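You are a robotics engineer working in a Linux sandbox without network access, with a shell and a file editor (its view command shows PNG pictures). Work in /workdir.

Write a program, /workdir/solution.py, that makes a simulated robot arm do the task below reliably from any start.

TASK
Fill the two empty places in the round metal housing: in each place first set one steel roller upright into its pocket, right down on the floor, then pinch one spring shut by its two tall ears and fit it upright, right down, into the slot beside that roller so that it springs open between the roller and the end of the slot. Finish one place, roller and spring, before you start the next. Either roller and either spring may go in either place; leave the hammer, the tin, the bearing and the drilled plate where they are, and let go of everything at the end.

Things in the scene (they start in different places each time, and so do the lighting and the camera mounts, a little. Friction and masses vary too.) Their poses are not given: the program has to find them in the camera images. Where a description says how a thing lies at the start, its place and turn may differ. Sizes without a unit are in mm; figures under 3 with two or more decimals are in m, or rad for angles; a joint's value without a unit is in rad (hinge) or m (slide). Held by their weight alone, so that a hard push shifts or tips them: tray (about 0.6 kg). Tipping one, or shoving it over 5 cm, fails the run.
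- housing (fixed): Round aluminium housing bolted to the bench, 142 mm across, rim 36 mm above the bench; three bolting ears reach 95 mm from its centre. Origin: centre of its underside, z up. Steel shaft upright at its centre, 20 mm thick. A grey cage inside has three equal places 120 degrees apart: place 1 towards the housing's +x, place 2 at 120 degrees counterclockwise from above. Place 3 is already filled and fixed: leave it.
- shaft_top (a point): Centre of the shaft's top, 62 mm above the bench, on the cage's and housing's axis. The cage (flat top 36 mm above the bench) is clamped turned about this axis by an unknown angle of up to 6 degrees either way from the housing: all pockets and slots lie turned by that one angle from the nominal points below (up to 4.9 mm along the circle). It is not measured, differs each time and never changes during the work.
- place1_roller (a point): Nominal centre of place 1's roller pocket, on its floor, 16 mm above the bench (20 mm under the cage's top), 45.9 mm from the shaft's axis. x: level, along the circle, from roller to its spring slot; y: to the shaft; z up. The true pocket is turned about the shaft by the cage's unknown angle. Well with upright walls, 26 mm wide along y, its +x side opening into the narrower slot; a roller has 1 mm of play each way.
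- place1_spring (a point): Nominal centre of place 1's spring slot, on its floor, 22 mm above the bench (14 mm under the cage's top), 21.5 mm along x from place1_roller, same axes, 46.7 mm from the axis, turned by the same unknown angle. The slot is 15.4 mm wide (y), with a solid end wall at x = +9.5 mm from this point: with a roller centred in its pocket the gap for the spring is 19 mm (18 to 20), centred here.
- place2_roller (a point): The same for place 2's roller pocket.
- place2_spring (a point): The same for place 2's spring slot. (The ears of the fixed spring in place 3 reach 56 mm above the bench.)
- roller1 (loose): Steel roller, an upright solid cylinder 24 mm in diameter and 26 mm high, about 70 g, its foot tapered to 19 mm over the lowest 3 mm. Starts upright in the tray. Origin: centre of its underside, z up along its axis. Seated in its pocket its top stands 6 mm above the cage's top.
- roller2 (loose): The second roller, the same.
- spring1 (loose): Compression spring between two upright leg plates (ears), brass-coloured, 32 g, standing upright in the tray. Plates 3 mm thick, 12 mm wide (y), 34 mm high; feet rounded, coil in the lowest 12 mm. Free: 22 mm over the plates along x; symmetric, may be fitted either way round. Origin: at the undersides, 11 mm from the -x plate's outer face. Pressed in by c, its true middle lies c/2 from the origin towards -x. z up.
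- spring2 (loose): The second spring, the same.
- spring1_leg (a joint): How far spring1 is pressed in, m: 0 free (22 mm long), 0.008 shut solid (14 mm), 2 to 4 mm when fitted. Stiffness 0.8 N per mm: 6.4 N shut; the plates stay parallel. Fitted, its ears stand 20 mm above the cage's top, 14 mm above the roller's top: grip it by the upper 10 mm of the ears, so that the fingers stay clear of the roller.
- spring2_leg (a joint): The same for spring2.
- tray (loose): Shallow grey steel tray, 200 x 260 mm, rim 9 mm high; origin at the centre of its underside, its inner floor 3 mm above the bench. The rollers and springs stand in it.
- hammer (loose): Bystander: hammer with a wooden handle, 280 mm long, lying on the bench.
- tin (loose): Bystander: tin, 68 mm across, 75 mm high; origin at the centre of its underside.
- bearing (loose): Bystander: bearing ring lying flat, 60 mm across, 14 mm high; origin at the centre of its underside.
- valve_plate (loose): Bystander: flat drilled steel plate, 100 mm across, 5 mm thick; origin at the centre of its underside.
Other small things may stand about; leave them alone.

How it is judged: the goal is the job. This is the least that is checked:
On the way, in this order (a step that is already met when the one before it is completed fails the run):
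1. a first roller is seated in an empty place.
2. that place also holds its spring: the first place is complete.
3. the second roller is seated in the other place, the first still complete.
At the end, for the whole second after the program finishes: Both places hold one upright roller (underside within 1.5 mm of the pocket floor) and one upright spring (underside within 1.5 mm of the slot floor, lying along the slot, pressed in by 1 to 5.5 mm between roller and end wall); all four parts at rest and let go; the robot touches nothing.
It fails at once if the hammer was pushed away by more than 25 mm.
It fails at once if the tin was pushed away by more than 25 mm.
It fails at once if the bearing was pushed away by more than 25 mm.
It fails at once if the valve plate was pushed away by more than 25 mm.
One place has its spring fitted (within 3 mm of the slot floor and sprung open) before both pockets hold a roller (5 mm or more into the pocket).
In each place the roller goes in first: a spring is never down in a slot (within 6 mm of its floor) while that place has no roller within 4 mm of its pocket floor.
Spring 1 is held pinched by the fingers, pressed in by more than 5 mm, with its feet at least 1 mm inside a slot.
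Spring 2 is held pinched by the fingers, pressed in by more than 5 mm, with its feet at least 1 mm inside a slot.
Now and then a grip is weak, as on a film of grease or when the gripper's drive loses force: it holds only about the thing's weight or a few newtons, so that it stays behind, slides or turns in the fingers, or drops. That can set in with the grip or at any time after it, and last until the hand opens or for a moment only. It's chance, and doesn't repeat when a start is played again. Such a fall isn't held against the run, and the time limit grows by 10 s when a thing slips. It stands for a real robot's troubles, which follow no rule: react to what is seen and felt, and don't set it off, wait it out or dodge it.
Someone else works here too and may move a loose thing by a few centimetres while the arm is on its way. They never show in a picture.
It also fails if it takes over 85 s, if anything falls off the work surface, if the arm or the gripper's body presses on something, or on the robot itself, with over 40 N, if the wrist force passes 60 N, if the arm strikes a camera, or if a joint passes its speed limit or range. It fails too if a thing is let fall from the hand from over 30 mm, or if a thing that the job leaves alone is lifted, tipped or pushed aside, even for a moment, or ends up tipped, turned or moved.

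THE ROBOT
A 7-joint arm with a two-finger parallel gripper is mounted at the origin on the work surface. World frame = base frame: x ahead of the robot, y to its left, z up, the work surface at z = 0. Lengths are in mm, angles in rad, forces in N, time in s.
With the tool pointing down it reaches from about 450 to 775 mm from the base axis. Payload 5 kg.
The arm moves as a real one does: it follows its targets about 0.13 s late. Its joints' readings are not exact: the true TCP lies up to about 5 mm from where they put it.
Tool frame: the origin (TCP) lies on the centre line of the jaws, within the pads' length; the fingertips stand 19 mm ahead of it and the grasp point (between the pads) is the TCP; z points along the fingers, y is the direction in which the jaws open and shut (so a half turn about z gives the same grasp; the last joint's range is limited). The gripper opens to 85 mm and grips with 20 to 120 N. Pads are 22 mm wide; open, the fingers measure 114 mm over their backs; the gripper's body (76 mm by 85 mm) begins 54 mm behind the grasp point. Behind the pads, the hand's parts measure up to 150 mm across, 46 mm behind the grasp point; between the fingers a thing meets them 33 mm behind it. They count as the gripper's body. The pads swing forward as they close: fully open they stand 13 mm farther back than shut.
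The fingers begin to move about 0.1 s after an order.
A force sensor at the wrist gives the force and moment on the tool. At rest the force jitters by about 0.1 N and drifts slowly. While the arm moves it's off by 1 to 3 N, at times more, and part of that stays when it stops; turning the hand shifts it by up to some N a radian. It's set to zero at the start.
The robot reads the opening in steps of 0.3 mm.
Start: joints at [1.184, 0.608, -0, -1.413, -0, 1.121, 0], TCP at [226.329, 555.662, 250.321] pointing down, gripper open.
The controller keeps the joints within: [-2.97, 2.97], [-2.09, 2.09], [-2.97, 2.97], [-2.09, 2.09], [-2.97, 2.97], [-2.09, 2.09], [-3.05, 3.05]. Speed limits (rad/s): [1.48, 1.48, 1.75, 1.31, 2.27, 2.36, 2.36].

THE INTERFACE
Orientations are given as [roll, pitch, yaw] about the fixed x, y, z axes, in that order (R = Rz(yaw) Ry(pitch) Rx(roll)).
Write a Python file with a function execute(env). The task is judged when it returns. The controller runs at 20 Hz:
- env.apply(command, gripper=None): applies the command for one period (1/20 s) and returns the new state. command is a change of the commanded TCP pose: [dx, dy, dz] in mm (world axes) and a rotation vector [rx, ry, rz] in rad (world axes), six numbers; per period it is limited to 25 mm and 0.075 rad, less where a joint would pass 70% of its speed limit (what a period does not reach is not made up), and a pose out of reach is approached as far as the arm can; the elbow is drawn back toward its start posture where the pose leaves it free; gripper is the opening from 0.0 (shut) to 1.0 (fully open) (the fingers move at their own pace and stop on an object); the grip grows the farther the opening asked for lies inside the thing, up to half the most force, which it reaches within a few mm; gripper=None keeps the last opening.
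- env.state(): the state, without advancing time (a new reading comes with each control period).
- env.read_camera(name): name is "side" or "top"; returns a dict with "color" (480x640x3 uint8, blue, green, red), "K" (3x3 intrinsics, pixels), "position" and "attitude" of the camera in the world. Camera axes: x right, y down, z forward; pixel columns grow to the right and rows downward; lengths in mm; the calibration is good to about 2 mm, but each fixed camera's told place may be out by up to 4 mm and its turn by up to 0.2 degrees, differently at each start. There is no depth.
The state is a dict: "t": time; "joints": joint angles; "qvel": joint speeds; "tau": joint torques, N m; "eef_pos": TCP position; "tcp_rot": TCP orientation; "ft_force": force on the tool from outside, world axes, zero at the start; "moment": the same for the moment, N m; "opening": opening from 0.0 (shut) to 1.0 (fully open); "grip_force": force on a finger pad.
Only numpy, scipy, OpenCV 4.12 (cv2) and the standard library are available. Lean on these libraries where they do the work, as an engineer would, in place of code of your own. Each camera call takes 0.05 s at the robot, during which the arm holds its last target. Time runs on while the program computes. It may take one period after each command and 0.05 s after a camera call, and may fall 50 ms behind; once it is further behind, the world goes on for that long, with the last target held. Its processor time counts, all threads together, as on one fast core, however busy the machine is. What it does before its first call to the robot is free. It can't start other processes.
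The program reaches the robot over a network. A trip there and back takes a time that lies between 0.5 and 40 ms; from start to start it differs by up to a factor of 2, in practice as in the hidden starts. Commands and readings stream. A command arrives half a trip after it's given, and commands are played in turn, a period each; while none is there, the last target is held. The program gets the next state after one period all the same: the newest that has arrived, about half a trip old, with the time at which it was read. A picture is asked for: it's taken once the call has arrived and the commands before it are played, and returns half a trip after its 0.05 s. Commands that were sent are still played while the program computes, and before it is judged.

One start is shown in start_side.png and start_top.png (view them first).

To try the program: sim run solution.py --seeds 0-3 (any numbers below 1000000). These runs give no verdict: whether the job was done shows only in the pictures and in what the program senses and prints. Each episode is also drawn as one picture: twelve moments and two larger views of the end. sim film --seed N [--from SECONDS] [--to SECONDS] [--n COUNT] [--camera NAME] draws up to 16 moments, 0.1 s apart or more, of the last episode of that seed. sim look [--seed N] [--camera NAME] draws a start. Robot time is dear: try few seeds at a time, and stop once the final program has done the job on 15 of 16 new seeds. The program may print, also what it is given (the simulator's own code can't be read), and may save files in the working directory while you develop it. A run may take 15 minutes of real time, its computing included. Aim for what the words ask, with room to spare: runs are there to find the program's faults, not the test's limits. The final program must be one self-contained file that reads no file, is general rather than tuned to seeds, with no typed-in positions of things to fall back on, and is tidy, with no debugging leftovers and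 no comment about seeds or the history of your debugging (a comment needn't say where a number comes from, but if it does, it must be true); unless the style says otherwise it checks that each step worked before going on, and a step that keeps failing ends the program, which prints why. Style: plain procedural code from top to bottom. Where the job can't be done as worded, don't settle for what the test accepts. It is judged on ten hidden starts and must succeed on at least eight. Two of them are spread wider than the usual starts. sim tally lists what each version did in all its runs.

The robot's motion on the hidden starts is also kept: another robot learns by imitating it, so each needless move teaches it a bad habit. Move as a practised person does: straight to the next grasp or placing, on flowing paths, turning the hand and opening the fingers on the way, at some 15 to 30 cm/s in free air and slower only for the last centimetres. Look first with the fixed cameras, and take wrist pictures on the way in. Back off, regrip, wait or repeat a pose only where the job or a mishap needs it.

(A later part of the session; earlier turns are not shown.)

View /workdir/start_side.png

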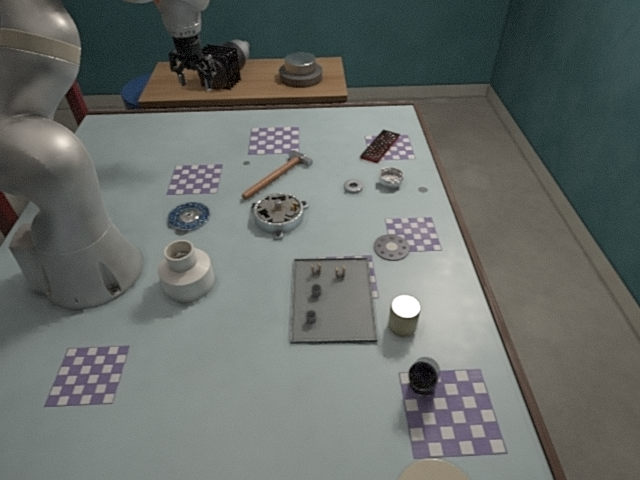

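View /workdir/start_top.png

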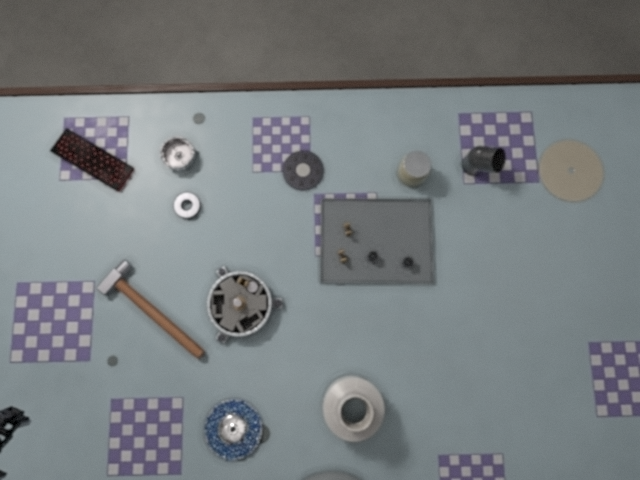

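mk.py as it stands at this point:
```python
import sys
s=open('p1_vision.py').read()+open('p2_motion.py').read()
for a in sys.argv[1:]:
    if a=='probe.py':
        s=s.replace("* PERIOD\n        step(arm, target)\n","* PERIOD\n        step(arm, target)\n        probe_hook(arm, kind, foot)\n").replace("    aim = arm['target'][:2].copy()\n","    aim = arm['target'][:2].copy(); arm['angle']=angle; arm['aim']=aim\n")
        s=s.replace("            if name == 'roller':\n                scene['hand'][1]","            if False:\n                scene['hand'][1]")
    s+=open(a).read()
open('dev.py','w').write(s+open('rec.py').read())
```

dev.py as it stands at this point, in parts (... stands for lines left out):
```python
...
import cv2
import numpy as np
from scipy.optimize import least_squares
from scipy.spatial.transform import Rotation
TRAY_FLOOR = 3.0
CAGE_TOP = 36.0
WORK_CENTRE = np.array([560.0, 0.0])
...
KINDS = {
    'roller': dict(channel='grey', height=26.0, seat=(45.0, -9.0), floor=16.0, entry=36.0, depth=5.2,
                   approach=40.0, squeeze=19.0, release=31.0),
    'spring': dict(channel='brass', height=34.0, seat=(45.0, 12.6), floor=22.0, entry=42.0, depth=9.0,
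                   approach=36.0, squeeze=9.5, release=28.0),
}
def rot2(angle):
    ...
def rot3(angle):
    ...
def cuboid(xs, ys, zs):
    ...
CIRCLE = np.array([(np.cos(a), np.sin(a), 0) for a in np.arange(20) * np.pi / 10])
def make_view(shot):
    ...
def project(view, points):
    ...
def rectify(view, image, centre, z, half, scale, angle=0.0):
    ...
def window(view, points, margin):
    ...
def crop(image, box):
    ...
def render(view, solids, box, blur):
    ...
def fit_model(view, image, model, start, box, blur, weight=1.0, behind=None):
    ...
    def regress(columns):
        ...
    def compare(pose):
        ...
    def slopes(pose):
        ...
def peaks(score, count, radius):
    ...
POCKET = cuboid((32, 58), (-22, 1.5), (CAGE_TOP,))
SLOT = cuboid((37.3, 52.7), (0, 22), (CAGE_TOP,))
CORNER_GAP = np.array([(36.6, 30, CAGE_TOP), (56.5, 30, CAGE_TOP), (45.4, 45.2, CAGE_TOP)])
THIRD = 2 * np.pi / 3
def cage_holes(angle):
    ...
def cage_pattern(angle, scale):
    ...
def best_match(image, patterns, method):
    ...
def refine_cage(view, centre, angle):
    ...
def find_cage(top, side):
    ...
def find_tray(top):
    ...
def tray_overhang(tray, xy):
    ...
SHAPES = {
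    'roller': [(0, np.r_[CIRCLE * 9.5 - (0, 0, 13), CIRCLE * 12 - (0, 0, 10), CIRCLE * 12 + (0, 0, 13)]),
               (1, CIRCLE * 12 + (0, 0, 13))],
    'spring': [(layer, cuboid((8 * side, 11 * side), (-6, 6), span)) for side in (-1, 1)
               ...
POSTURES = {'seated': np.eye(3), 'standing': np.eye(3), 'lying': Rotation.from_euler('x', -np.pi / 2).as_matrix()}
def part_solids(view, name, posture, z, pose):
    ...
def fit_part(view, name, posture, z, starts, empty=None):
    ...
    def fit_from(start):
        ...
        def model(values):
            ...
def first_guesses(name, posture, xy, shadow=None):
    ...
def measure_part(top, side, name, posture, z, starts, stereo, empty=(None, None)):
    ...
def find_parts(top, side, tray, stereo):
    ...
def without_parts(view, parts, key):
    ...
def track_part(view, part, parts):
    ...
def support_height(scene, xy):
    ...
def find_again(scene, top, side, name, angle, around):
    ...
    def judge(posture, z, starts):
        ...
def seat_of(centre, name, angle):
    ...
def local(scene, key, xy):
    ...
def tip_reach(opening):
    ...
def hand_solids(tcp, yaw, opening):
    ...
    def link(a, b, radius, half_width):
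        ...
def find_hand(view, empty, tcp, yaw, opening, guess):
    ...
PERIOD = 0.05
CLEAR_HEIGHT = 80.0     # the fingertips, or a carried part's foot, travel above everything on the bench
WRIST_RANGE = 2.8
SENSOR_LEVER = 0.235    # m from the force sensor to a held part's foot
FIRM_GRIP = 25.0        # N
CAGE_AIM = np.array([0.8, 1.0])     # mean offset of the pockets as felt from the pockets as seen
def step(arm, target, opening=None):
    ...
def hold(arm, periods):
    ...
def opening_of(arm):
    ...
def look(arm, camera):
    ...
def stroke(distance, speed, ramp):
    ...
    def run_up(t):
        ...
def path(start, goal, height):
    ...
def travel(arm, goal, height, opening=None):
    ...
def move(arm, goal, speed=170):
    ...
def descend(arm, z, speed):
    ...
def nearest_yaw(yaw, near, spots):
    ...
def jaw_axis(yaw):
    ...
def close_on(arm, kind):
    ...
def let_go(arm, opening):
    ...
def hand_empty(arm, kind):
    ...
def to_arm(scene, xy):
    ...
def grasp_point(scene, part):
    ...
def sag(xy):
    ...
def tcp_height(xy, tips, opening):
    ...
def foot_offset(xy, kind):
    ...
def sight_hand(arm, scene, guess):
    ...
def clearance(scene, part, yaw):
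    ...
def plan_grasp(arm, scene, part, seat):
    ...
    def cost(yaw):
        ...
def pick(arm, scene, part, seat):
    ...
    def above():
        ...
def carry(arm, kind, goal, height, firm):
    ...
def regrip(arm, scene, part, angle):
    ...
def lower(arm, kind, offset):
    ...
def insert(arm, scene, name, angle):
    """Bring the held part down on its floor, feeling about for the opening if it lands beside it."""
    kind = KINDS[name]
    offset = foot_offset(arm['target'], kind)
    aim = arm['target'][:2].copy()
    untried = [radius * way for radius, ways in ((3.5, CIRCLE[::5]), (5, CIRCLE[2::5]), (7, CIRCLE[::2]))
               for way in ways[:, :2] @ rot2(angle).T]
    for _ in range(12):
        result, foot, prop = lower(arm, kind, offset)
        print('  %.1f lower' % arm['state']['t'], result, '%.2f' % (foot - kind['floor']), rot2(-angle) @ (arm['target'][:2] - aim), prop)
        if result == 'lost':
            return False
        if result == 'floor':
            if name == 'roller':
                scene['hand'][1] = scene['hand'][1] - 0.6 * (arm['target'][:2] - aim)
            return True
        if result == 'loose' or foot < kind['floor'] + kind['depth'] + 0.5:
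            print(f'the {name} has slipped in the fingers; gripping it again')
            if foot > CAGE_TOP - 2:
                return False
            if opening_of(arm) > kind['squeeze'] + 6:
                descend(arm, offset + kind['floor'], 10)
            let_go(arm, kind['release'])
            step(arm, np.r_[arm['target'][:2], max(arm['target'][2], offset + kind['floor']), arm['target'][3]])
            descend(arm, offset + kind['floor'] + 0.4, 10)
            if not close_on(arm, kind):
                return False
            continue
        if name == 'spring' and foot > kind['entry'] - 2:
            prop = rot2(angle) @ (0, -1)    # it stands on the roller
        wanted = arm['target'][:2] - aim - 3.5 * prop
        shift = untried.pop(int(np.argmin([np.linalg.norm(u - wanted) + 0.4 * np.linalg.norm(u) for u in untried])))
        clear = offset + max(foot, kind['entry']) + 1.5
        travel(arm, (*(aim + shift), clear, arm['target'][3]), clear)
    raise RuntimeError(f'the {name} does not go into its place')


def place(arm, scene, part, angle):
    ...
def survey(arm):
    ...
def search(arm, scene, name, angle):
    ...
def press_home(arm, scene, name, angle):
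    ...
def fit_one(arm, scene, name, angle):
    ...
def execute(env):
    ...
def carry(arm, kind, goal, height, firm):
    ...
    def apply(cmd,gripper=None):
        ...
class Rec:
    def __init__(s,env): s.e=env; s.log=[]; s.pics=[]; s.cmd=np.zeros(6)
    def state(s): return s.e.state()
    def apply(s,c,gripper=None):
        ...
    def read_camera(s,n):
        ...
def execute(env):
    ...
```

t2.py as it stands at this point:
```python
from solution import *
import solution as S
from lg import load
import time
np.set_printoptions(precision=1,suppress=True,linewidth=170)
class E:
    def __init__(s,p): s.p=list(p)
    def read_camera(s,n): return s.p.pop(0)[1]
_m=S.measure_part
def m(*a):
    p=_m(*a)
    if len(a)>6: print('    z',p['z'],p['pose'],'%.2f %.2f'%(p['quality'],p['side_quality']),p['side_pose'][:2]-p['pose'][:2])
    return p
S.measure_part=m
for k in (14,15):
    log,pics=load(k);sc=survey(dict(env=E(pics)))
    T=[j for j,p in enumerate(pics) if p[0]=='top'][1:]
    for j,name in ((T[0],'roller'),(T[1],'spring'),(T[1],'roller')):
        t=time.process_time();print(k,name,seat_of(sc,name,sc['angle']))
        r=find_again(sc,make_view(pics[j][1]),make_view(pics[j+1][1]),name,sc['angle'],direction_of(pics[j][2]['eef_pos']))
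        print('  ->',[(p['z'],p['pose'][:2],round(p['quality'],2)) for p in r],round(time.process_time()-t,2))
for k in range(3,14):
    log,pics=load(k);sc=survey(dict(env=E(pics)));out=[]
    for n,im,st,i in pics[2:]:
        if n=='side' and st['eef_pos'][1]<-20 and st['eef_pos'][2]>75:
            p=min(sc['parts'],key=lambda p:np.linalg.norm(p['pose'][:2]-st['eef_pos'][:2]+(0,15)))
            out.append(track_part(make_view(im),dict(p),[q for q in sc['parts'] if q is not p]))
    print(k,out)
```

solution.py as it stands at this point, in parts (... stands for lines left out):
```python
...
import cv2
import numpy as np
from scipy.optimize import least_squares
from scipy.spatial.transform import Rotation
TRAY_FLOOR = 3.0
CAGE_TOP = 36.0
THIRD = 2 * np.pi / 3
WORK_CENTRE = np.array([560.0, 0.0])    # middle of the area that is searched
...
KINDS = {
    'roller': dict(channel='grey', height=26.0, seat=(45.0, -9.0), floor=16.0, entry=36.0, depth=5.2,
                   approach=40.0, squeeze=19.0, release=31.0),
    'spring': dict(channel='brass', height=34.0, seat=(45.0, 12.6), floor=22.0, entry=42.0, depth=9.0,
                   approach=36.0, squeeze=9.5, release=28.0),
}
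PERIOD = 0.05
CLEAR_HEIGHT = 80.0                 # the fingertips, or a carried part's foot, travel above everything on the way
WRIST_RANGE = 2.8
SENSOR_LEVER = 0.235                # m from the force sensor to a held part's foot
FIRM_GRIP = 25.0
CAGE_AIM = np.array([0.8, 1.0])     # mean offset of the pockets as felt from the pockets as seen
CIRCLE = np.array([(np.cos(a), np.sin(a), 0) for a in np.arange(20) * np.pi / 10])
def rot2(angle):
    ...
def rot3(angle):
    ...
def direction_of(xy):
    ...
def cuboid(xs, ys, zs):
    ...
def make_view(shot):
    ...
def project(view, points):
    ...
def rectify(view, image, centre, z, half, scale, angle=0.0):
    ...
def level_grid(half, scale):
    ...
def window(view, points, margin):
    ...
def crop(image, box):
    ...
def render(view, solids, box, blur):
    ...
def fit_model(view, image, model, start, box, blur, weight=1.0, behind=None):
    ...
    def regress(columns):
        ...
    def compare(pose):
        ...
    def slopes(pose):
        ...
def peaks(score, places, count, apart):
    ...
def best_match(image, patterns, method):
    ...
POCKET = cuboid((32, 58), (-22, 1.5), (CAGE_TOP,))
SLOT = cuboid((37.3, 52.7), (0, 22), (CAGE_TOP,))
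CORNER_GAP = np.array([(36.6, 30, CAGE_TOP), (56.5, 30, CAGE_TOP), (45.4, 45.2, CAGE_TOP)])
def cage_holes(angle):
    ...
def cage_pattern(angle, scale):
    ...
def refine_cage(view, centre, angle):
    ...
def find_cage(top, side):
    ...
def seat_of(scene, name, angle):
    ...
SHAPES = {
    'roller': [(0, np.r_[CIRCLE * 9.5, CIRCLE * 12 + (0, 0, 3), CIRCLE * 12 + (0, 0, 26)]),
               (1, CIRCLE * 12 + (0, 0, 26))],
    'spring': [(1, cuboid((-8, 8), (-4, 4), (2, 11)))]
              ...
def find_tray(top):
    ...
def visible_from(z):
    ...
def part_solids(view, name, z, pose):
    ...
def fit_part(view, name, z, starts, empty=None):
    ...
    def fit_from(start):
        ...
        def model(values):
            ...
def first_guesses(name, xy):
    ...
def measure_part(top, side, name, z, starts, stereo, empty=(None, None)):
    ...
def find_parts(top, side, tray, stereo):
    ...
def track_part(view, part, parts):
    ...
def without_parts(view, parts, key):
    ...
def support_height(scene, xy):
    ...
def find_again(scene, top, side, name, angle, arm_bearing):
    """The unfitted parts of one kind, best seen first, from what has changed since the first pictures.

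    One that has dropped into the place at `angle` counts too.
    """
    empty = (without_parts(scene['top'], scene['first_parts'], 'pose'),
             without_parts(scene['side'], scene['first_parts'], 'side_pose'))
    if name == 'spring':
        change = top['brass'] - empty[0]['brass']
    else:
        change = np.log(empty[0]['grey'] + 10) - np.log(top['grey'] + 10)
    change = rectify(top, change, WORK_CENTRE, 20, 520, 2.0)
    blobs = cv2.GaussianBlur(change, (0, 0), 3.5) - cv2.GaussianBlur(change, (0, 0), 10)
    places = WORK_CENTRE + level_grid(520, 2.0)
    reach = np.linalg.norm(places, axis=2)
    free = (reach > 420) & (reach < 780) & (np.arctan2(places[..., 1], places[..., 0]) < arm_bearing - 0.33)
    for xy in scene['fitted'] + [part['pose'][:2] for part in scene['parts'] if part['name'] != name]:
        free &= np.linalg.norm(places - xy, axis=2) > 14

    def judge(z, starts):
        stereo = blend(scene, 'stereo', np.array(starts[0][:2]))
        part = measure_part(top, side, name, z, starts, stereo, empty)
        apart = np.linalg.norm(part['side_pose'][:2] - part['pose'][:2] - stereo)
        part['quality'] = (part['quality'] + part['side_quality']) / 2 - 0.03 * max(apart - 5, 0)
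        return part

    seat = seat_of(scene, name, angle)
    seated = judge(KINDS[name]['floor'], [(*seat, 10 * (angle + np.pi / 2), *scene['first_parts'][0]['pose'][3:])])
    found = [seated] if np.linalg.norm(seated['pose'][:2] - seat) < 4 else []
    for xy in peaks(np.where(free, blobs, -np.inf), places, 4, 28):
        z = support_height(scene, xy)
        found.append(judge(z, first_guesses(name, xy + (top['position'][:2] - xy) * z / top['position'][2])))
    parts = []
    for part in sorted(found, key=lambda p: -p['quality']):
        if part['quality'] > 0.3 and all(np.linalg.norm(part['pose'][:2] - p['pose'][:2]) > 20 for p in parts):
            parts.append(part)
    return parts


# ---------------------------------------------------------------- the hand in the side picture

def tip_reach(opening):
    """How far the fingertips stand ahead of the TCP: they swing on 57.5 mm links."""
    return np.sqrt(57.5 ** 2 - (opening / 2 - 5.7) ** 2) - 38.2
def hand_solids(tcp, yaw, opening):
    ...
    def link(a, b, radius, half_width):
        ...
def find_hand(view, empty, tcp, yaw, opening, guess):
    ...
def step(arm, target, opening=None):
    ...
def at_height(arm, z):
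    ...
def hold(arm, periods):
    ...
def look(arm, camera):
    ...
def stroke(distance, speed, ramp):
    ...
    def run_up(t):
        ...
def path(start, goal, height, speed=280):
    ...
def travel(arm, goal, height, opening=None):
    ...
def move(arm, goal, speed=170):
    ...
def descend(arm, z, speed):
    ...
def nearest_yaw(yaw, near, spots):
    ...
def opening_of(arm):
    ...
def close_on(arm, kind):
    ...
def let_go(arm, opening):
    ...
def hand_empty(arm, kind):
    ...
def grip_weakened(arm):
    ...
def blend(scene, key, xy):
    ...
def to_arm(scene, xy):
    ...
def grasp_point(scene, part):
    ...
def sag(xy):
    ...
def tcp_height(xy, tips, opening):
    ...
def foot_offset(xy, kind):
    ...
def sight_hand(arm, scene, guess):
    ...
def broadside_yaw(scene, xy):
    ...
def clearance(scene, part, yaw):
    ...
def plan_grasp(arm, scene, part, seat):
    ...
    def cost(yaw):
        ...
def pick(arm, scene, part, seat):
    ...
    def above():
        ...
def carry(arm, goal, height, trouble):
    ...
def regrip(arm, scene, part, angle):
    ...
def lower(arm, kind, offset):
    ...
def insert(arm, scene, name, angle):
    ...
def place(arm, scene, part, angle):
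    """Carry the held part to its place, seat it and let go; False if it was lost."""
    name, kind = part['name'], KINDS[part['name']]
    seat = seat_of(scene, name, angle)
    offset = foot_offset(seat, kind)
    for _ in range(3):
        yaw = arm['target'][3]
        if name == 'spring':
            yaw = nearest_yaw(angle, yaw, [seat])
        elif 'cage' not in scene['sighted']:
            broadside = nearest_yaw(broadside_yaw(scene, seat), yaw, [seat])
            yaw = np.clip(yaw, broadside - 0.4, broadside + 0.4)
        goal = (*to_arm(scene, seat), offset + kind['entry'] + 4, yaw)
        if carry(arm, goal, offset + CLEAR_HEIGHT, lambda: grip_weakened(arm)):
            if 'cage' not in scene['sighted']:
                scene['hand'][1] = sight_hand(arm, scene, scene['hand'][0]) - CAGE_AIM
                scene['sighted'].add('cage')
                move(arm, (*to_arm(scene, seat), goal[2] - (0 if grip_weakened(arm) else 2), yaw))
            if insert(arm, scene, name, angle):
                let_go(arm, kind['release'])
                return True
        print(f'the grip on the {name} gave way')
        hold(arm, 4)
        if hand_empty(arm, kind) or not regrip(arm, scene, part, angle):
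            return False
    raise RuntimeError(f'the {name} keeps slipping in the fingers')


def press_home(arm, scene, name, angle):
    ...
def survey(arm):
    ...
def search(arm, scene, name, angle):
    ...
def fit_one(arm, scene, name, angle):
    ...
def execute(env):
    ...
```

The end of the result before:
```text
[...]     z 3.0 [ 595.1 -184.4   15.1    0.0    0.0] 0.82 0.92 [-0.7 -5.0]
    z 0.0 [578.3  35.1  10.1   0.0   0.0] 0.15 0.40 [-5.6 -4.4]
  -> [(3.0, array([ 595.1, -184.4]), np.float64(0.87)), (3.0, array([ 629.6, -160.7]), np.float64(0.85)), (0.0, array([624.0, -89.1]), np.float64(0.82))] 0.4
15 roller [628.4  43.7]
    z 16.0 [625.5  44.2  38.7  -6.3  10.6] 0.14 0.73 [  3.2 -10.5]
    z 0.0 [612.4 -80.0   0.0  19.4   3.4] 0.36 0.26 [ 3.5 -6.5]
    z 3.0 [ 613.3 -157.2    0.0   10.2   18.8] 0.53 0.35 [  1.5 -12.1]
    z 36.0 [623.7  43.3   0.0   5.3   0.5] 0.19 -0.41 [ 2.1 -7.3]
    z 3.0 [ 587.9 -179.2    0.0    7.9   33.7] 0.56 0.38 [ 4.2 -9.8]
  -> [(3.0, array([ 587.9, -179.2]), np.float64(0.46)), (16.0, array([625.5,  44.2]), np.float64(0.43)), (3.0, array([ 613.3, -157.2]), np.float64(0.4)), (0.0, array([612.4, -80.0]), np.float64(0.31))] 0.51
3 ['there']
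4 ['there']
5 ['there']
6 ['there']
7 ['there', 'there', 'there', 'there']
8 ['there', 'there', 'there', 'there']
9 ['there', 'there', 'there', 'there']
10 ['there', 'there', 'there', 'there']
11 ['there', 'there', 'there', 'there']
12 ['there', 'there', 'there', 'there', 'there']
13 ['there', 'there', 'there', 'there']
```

```bash
cd /workdir; python3 - <<'E'
s=open('solution.py').read()
s=s.replace('''    empty = (without_parts(scene['top'], scene['first_parts'], 'pose'),
             without_parts(scene['side'], scene['first_parts'], 'side_pose'))
''','''    at_first = [part for part in scene['first_parts'] if part['name'] == name]
    empty = (without_parts(scene['top'], at_first, 'pose'), without_parts(scene['side'], at_first, 'side_pose'))
''')
a=s.index("    def judge(z, starts):");b=s.index("    parts = []\n    for part in sorted(found")
s=s[:a]+'''    seat = seat_of(scene, name, angle)
    start = (*seat, 10 * (angle + np.pi / 2), *at_first[0]['pose'][3:])
    part = measure_part(top, side, name, KINDS[name]['floor'], [start], scene['stereo'][1], empty)
    part['quality'] = max(part['quality'], part['side_quality'])    # dark on dark, it may show in one picture only
    found = [part] if part['quality'] > 0.5 and np.linalg.norm(part['pose'][:2] - seat) < 4 else []
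    for xy in peaks(np.where(free, blobs, -np.inf), places, 4, 28):
        z, stereo = support_height(scene, xy), blend(scene, 'stereo', xy)
        starts = first_guesses(name, xy + (top['position'][:2] - xy) * z / top['position'][2])
        part = measure_part(top, side, name, z, starts, stereo, empty)
        apart = np.linalg.norm(part['side_pose'][:2] - part['pose'][:2] - stereo)
        part['quality'] = (part['quality'] + part['side_quality']) / 2 - 0.03 * max(apart - 5, 0)
        found.append(part)
'''+s[b:]
open('solution.py','w').write(s)
E
OMP_NUM_THREADS=1 python3 t2.py | grep -e '->' | cut -c1-200
cat > diag.py <<'E'
np.set_printoptions(precision=2,suppress=True)
_lower=lower
def lower(arm,kind,offset):
    a=arm['target'][:2].copy();r=_lower(arm,kind,offset)
    print('   %.1f lower'%arm['state']['t'],r[0],'%.2f'%(r[1]-kind['floor']),arm['target'][:2]-a,r[2],'grip %.0f'%arm['state']['grip_force']);return r
_fa=find_again
def find_again(*a):
    r=_fa(*a);print('   found',[(p['z'],p['pose'][:2],round(float(p['quality']),2)) for p in r]);return r
E
cat > faults.py <<'E'
# each entry: (fit index, what, args)
_fit=fit_one;_k=[-1];_done=set()
def fit_one(arm,scene,name,angle):
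    _k[0]+=1;return _fit(arm,scene,name,angle)
def due(what):
    for i,f in enumerate(FAULTS):
        if f[0]==_k[0] and f[1]==what and i not in _done: return i,f[2:]
_insert=insert
def insert(arm,scene,name,angle):
    d=due('aim')
    if d: _done.add(d[0]);move(arm,arm['target']+np.r_[rot2(angle)@d[1],0,0]);print('   AIM',rot2(angle)@d[1])
    return _insert(arm,scene,name,angle)
_step=step;_pend=[]
def step(arm,target,opening=None):
    st=arm['state'];kind=KINDS['spring' if _k[0]%2 else 'roller'];d=due('weak')
    if d and st['grip_force']>40 and st['eef_pos'][1]>-10 and st['eef_pos'][2]-foot_offset(st['eef_pos'],kind)<d[1][0]:
        _done.add(d[0]);_pend.extend([d[1][1]]*d[1][2]+[kind['squeeze']]);print('   WEAK',st['t'])
    if _pend and opening is None: opening=_pend.pop(0)
    return _step(arm,target,opening)
_survey=survey
def survey(arm):
    if not NUDGE: return _survey(arm)
    env=arm['env'];shots=[env.read_camera('top'),env.read_camera('side')]
    class F:
        def __init__(s): s.l=[dict(x) for x in shots]
        def read_camera(s,n): return s.l.pop(0)
    sc=_survey(dict(env=F()))
    for p in sc['parts']:
        d=sc['tray'][0]-p['pose'][:2]
        best=max((min(np.linalg.norm(p['pose'][:2]+30*w-q['pose'][:2]) for q in sc['parts'] if q is not p)-1000*(np.abs(rot2(-sc['tray'][1])@(30*w-d))>(68,98)).any(),i) for i,w in enumerate(CIRCLE[:,:2]))[1]
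        if [q is p for q in sc['parts']].index(True) not in NUDGE: continue
        for sh,key in zip(shots,('pose','side_pose')):
            v=make_view(sh);c=np.r_[p[key][:2],15];uv=project(v,c);du=project(v,c+30*CIRCLE[best])-uv
            im=sh['color'];m=np.zeros(im.shape[:2],np.uint8);cv2.circle(m,uv.round().astype(int),13,1,-1)
            bg=cv2.inpaint(im,m,3,cv2.INPAINT_TELEA).astype(np.float32)
            sh['color']=np.clip(bg+cv2.warpAffine(im-bg,np.c_[np.eye(2),du],(640,480),flags=cv2.INTER_CUBIC),0,255).astype(np.uint8)
        print('   NUDGE',p['name'],p['pose'][:2],30*CIRCLE[best]);p['pose'][:2]+=30*CIRCLE[best,:2]
    return _survey(dict(env=F()))
E
cat > mk.py <<'E'
import sys
open('dev.py','w').write(''.join(open(a).read() for a in ['solution.py','diag.py']+sys.argv[1:]+['rec.py']))
E
echo "NUDGE=[0,1,2,3];FAULTS=[(0,'weak',39,25,3),(1,'weak',31,21,3),(3,'weak',78,17,2)]" > cfg.py; python3 mk.py cfg.py faults.py; sim run dev.py --seeds 15
echo "NUDGE=[];FAULTS=[(0,'aim',4,3),(1,'aim',-2,-3.5),(2,'weak',28,25,3),(3,'aim',5,0)]" > cfg.py; python3 mk.py cfg.py faults.py; sim run dev.py --seeds 16
```

```text
  -> [(3.0, array([ 530.9, -267.7]), np.float64(0.97)), (3.0, array([ 579.7, -183.4]), np.float64(0.91)), (0.0, array([430.1, 148.6]), np.float64(0.5)), (0.0, array([453.0, -21.9]), np.float64(0.37))]
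  -> [(3.0, array([ 561.2, -240.6]), np.float64(0.87)), (3.0, array([ 563.3, -198.1]), np.float64(0.47))] 0.4
  -> [(3.0, array([ 579.8, -183.3]), np.float64(0.91)), (16.0, array([614.4,  -2.0]), np.float64(0.67)), (3.0, array([ 556.1, -256.3]), np.float64(0.51)), (3.0, array([ 552.1, -225.9]), np.float64(0.3
  -> [(3.0, array([ 571.2, -299.5]), np.float64(0.95)), (3.0, array([ 554.3, -287.5]), np.float64(0.73)), (0.0, array([637.9, -80.8]), np.float64(0.34))] 0.5
  -> [(3.0, array([ 595.1, -184.3]), np.float64(0.87)), (3.0, array([ 629.6, -160.7]), np.float64(0.85)), (0.0, array([624.0, -89.1]), np.float64(0.82)), (3.0, array([ 560.3, -295.6]), np.float64(0.38
  -> [(16.0, array([625.5,  44.2]), np.float64(0.73)), (3.0, array([ 613.2, -158.4]), np.float64(0.48)), (0.0, array([638.6, -80.7]), np.float64(0.32)), (0.0, array([612.4, -80.0]), np.float64(0.31))]
seed 15: ran (35.22 s, 1.84 s of it while the program computed)
  peaks (forces smoothed over 0.04 s; joint_speed as a share of its limit): {'wrist_N': 43.14, 'joint_speed': 0.29}
  printed:
       NUDGE roller [ 648.14 -111.35] [ 17.63 -24.27   0.  ]
       NUDGE roller [ 588.04 -246.5 ] [-28.53   9.27   0.  ]
       NUDGE spring [ 649.4  -276.82] [17.63 24.27  0.  ]
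       NUDGE spring [ 547.32 -129.33] [17.63 24.27  0.  ]
    the roller has moved; following it
       WEAK 9.4917
       9.8 lower loose 20.05 [0. 0.] None grip 0
    the grip on the roller gave way
       found [(3.0, array([ 588.15, -246.63]), 0.94), (3.0, array([ 646.29, -272.98]), 0.77), (3.0, array([ 540.14, -119.66]), 0.68)]
       20.2 lower stuck 26.05 [-0.82 -0.18] [-0.97 -0.26] grip 53
    the roller has landed beside its place; feeling for it
       21.4 lower stuck 26.35 [-0.39 -0.13] [0.94 0.34] grip 51
    the roller has landed beside its place; feeling for it
       22.6 lower stuck 26.30 [-0.42 -0.09] [-0.31  0.95] grip 51
    the roller has landed beside its place; feeling for it
       23.8 lower stuck 26.27 [-0.47 -0.28] [ 0.88 -0.47] grip 51
    the roller has landed beside its place; feeling for it
       25.0 lower stuck 26.25 [-0.45 -0.36] [-0.68  0.74] grip 51
    the roller has landed beside its place; feeling for it
       26.2 lower stuck 26.24 [-0.44 -0.36] [ 0.91 -0.41] grip 51
    the roller has landed beside its place; feeling for it
       27.4 lower stuck 26.27 [-0.45 -0.32] [-0.32  0.95] grip 51
    the roller has landed beside its place; feeling for it
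       28.6 lower stuck 26.30 [-0.56 -0.13] [ 0.28 -0.96] grip 51
    the roller has landed beside its place; feeling for it
       29.8 lower stuck 26.29 [-0.53  0.01] [-0.05  1.  ] grip 51
    the roller has landed beside its place; feeling for it
       31.0 lower stuck 26.32 [-0.59  0.03] [-0.73 -0.68] grip 51
    the roller has landed beside its place; feeling for it
       32.2 lower stuck 26.32 [-0.56  0.04] [-0.34 -0.94] grip 51
    the roller has landed beside its place; feeling for it
       33.4 lower stuck 26.34 [-0.62  0.22] [-0.91 -0.41] grip 51
    the roller has landed beside its place; feeling for it
    stopped: the roller does not go into its place
    log 16 397227
seed 15 drawn, picture: /workdir/pics/film_27_15.png
1 run
seed 16: ran (59.48 s, 0.49 s of it while the program computed)
  peaks (forces smoothed over 0.04 s; joint_speed as a share of its limit): {'wrist_N': 18.84, 'joint_speed': 0.32}
  printed:
       AIM [ 4.85 -1.2 ]
       9.5 lower stuck 19.94 [-0.03  0.38] [ 0.62 -0.79] grip 52
    the roller has landed beside its place; feeling for it
       12.1 lower floor 0.29 [-1.46  0.13] None grip 52
    roller fitted at 12.4 s
       AIM [-3.98 -0.66]
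       19.4 lower stuck 20.11 [0.02 0.51] [-0.07 -1.  ] grip 51
    the spring has landed beside its place; feeling for it
       21.3 lower stuck 13.60 [-0.09 -0.35] [0.99 0.12] grip 51
    the spring has landed beside its place; feeling for it
       23.3 lower stuck 14.32 [0.76 0.6 ] [-0.82  0.57] grip 51
    the spring has landed beside its place; feeling for it
       26.2 lower floor 0.32 [1.31 1.38] None grip 51
    spring fitted at 26.5 s
       WEAK 34.0417
       34.4 lower loose 7.40 [0.13 0.35] None grip 0
    the roller slipped on the way down; gripping it again in its place
       35.9 lower floor 0.74 [-0.05 -0.03] None grip 50
    roller fitted at 36.2 s
       AIM [1.78 4.67]
       45.2 lower stuck 14.23 [-0.47 -0.23] [-0.88  0.48] grip 52
    the spring has landed beside its place; feeling for it
       47.0 lower stuck 14.27 [-0.18 -0.29] [-0.75 -0.66] grip 52
    the spring has landed beside its place; feeling for it
       48.8 lower stuck 14.44 [-0.25 -0.27] [-0.86  0.51] grip 52
    the spring has landed beside its place; feeling for it
       50.9 lower stuck 14.41 [-1.93  0.61] [ 0.65 -0.76] grip 52
    the spring has landed beside its place; feeling for it
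       52.7 lower stuck 14.43 [-0.37 -0.19] [0.73 0.69] grip 52
    the spring has landed beside its place; feeling for it
       54.5 lower stuck 14.42 [-0.15 -0.15] [-0.98  0.18] grip 52
    the spring has landed beside its place; feeling for it
       57.1 lower floor 0.47 [0. 0.] None grip 52
    spring fitted at 57.4 s
    both places are filled
    log 17 403282
seed 16 drawn, picture: /workdir/pics/film_28_16.png
1 run
```

```bash
cd /workdir; cat > t3.py <<'E'
exec(open('t2.py').read().split('for k in (14,15)')[0])
ims=[]
for k,j in ((16,None),(14,None),(15,None)):
    log,pics=load(k);sc=survey(dict(env=E(pics)))
    T=[j for j,p in enumerate(pics) if p[0]=='top'];j=T[-1];seat=seat_of(sc,'roller',sc['angle']);print(seat)
    r=find_again(sc,make_view(pics[j][1]),make_view(pics[j+1][1]),'roller',sc['angle'],direction_of(pics[j][2]['eef_pos']))
    ims.append(np.hstack([rectify(make_view(pics[i][1]),pics[i][1]['color'],seat,40,45,.2) for i in (0,j,1,j+1)]))
cv2.imwrite('o1.png',np.clip((np.vstack(ims)/255)**.7*320,0,255).astype(np.uint8))
E
python3 t3.py | grep -v 'z [03]'
```

View /workdir/o1.png

```text
[608.1  98.7]
    z 16.0 [605.8  97.6  49.6   6.7  12.5] 0.35 0.48 [-8.3 -6.3]
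[615.5  -0.1]
    z 16.0 [614.4  -1.8  62.4   4.7 -15.2] 0.01 0.70 [-4.6 -0.2]
[628.4  43.7]
    z 16.0 [625.5  44.6  38.7  -1.7  10.3] 0.11 0.71 [  3.5 -10.6]
```

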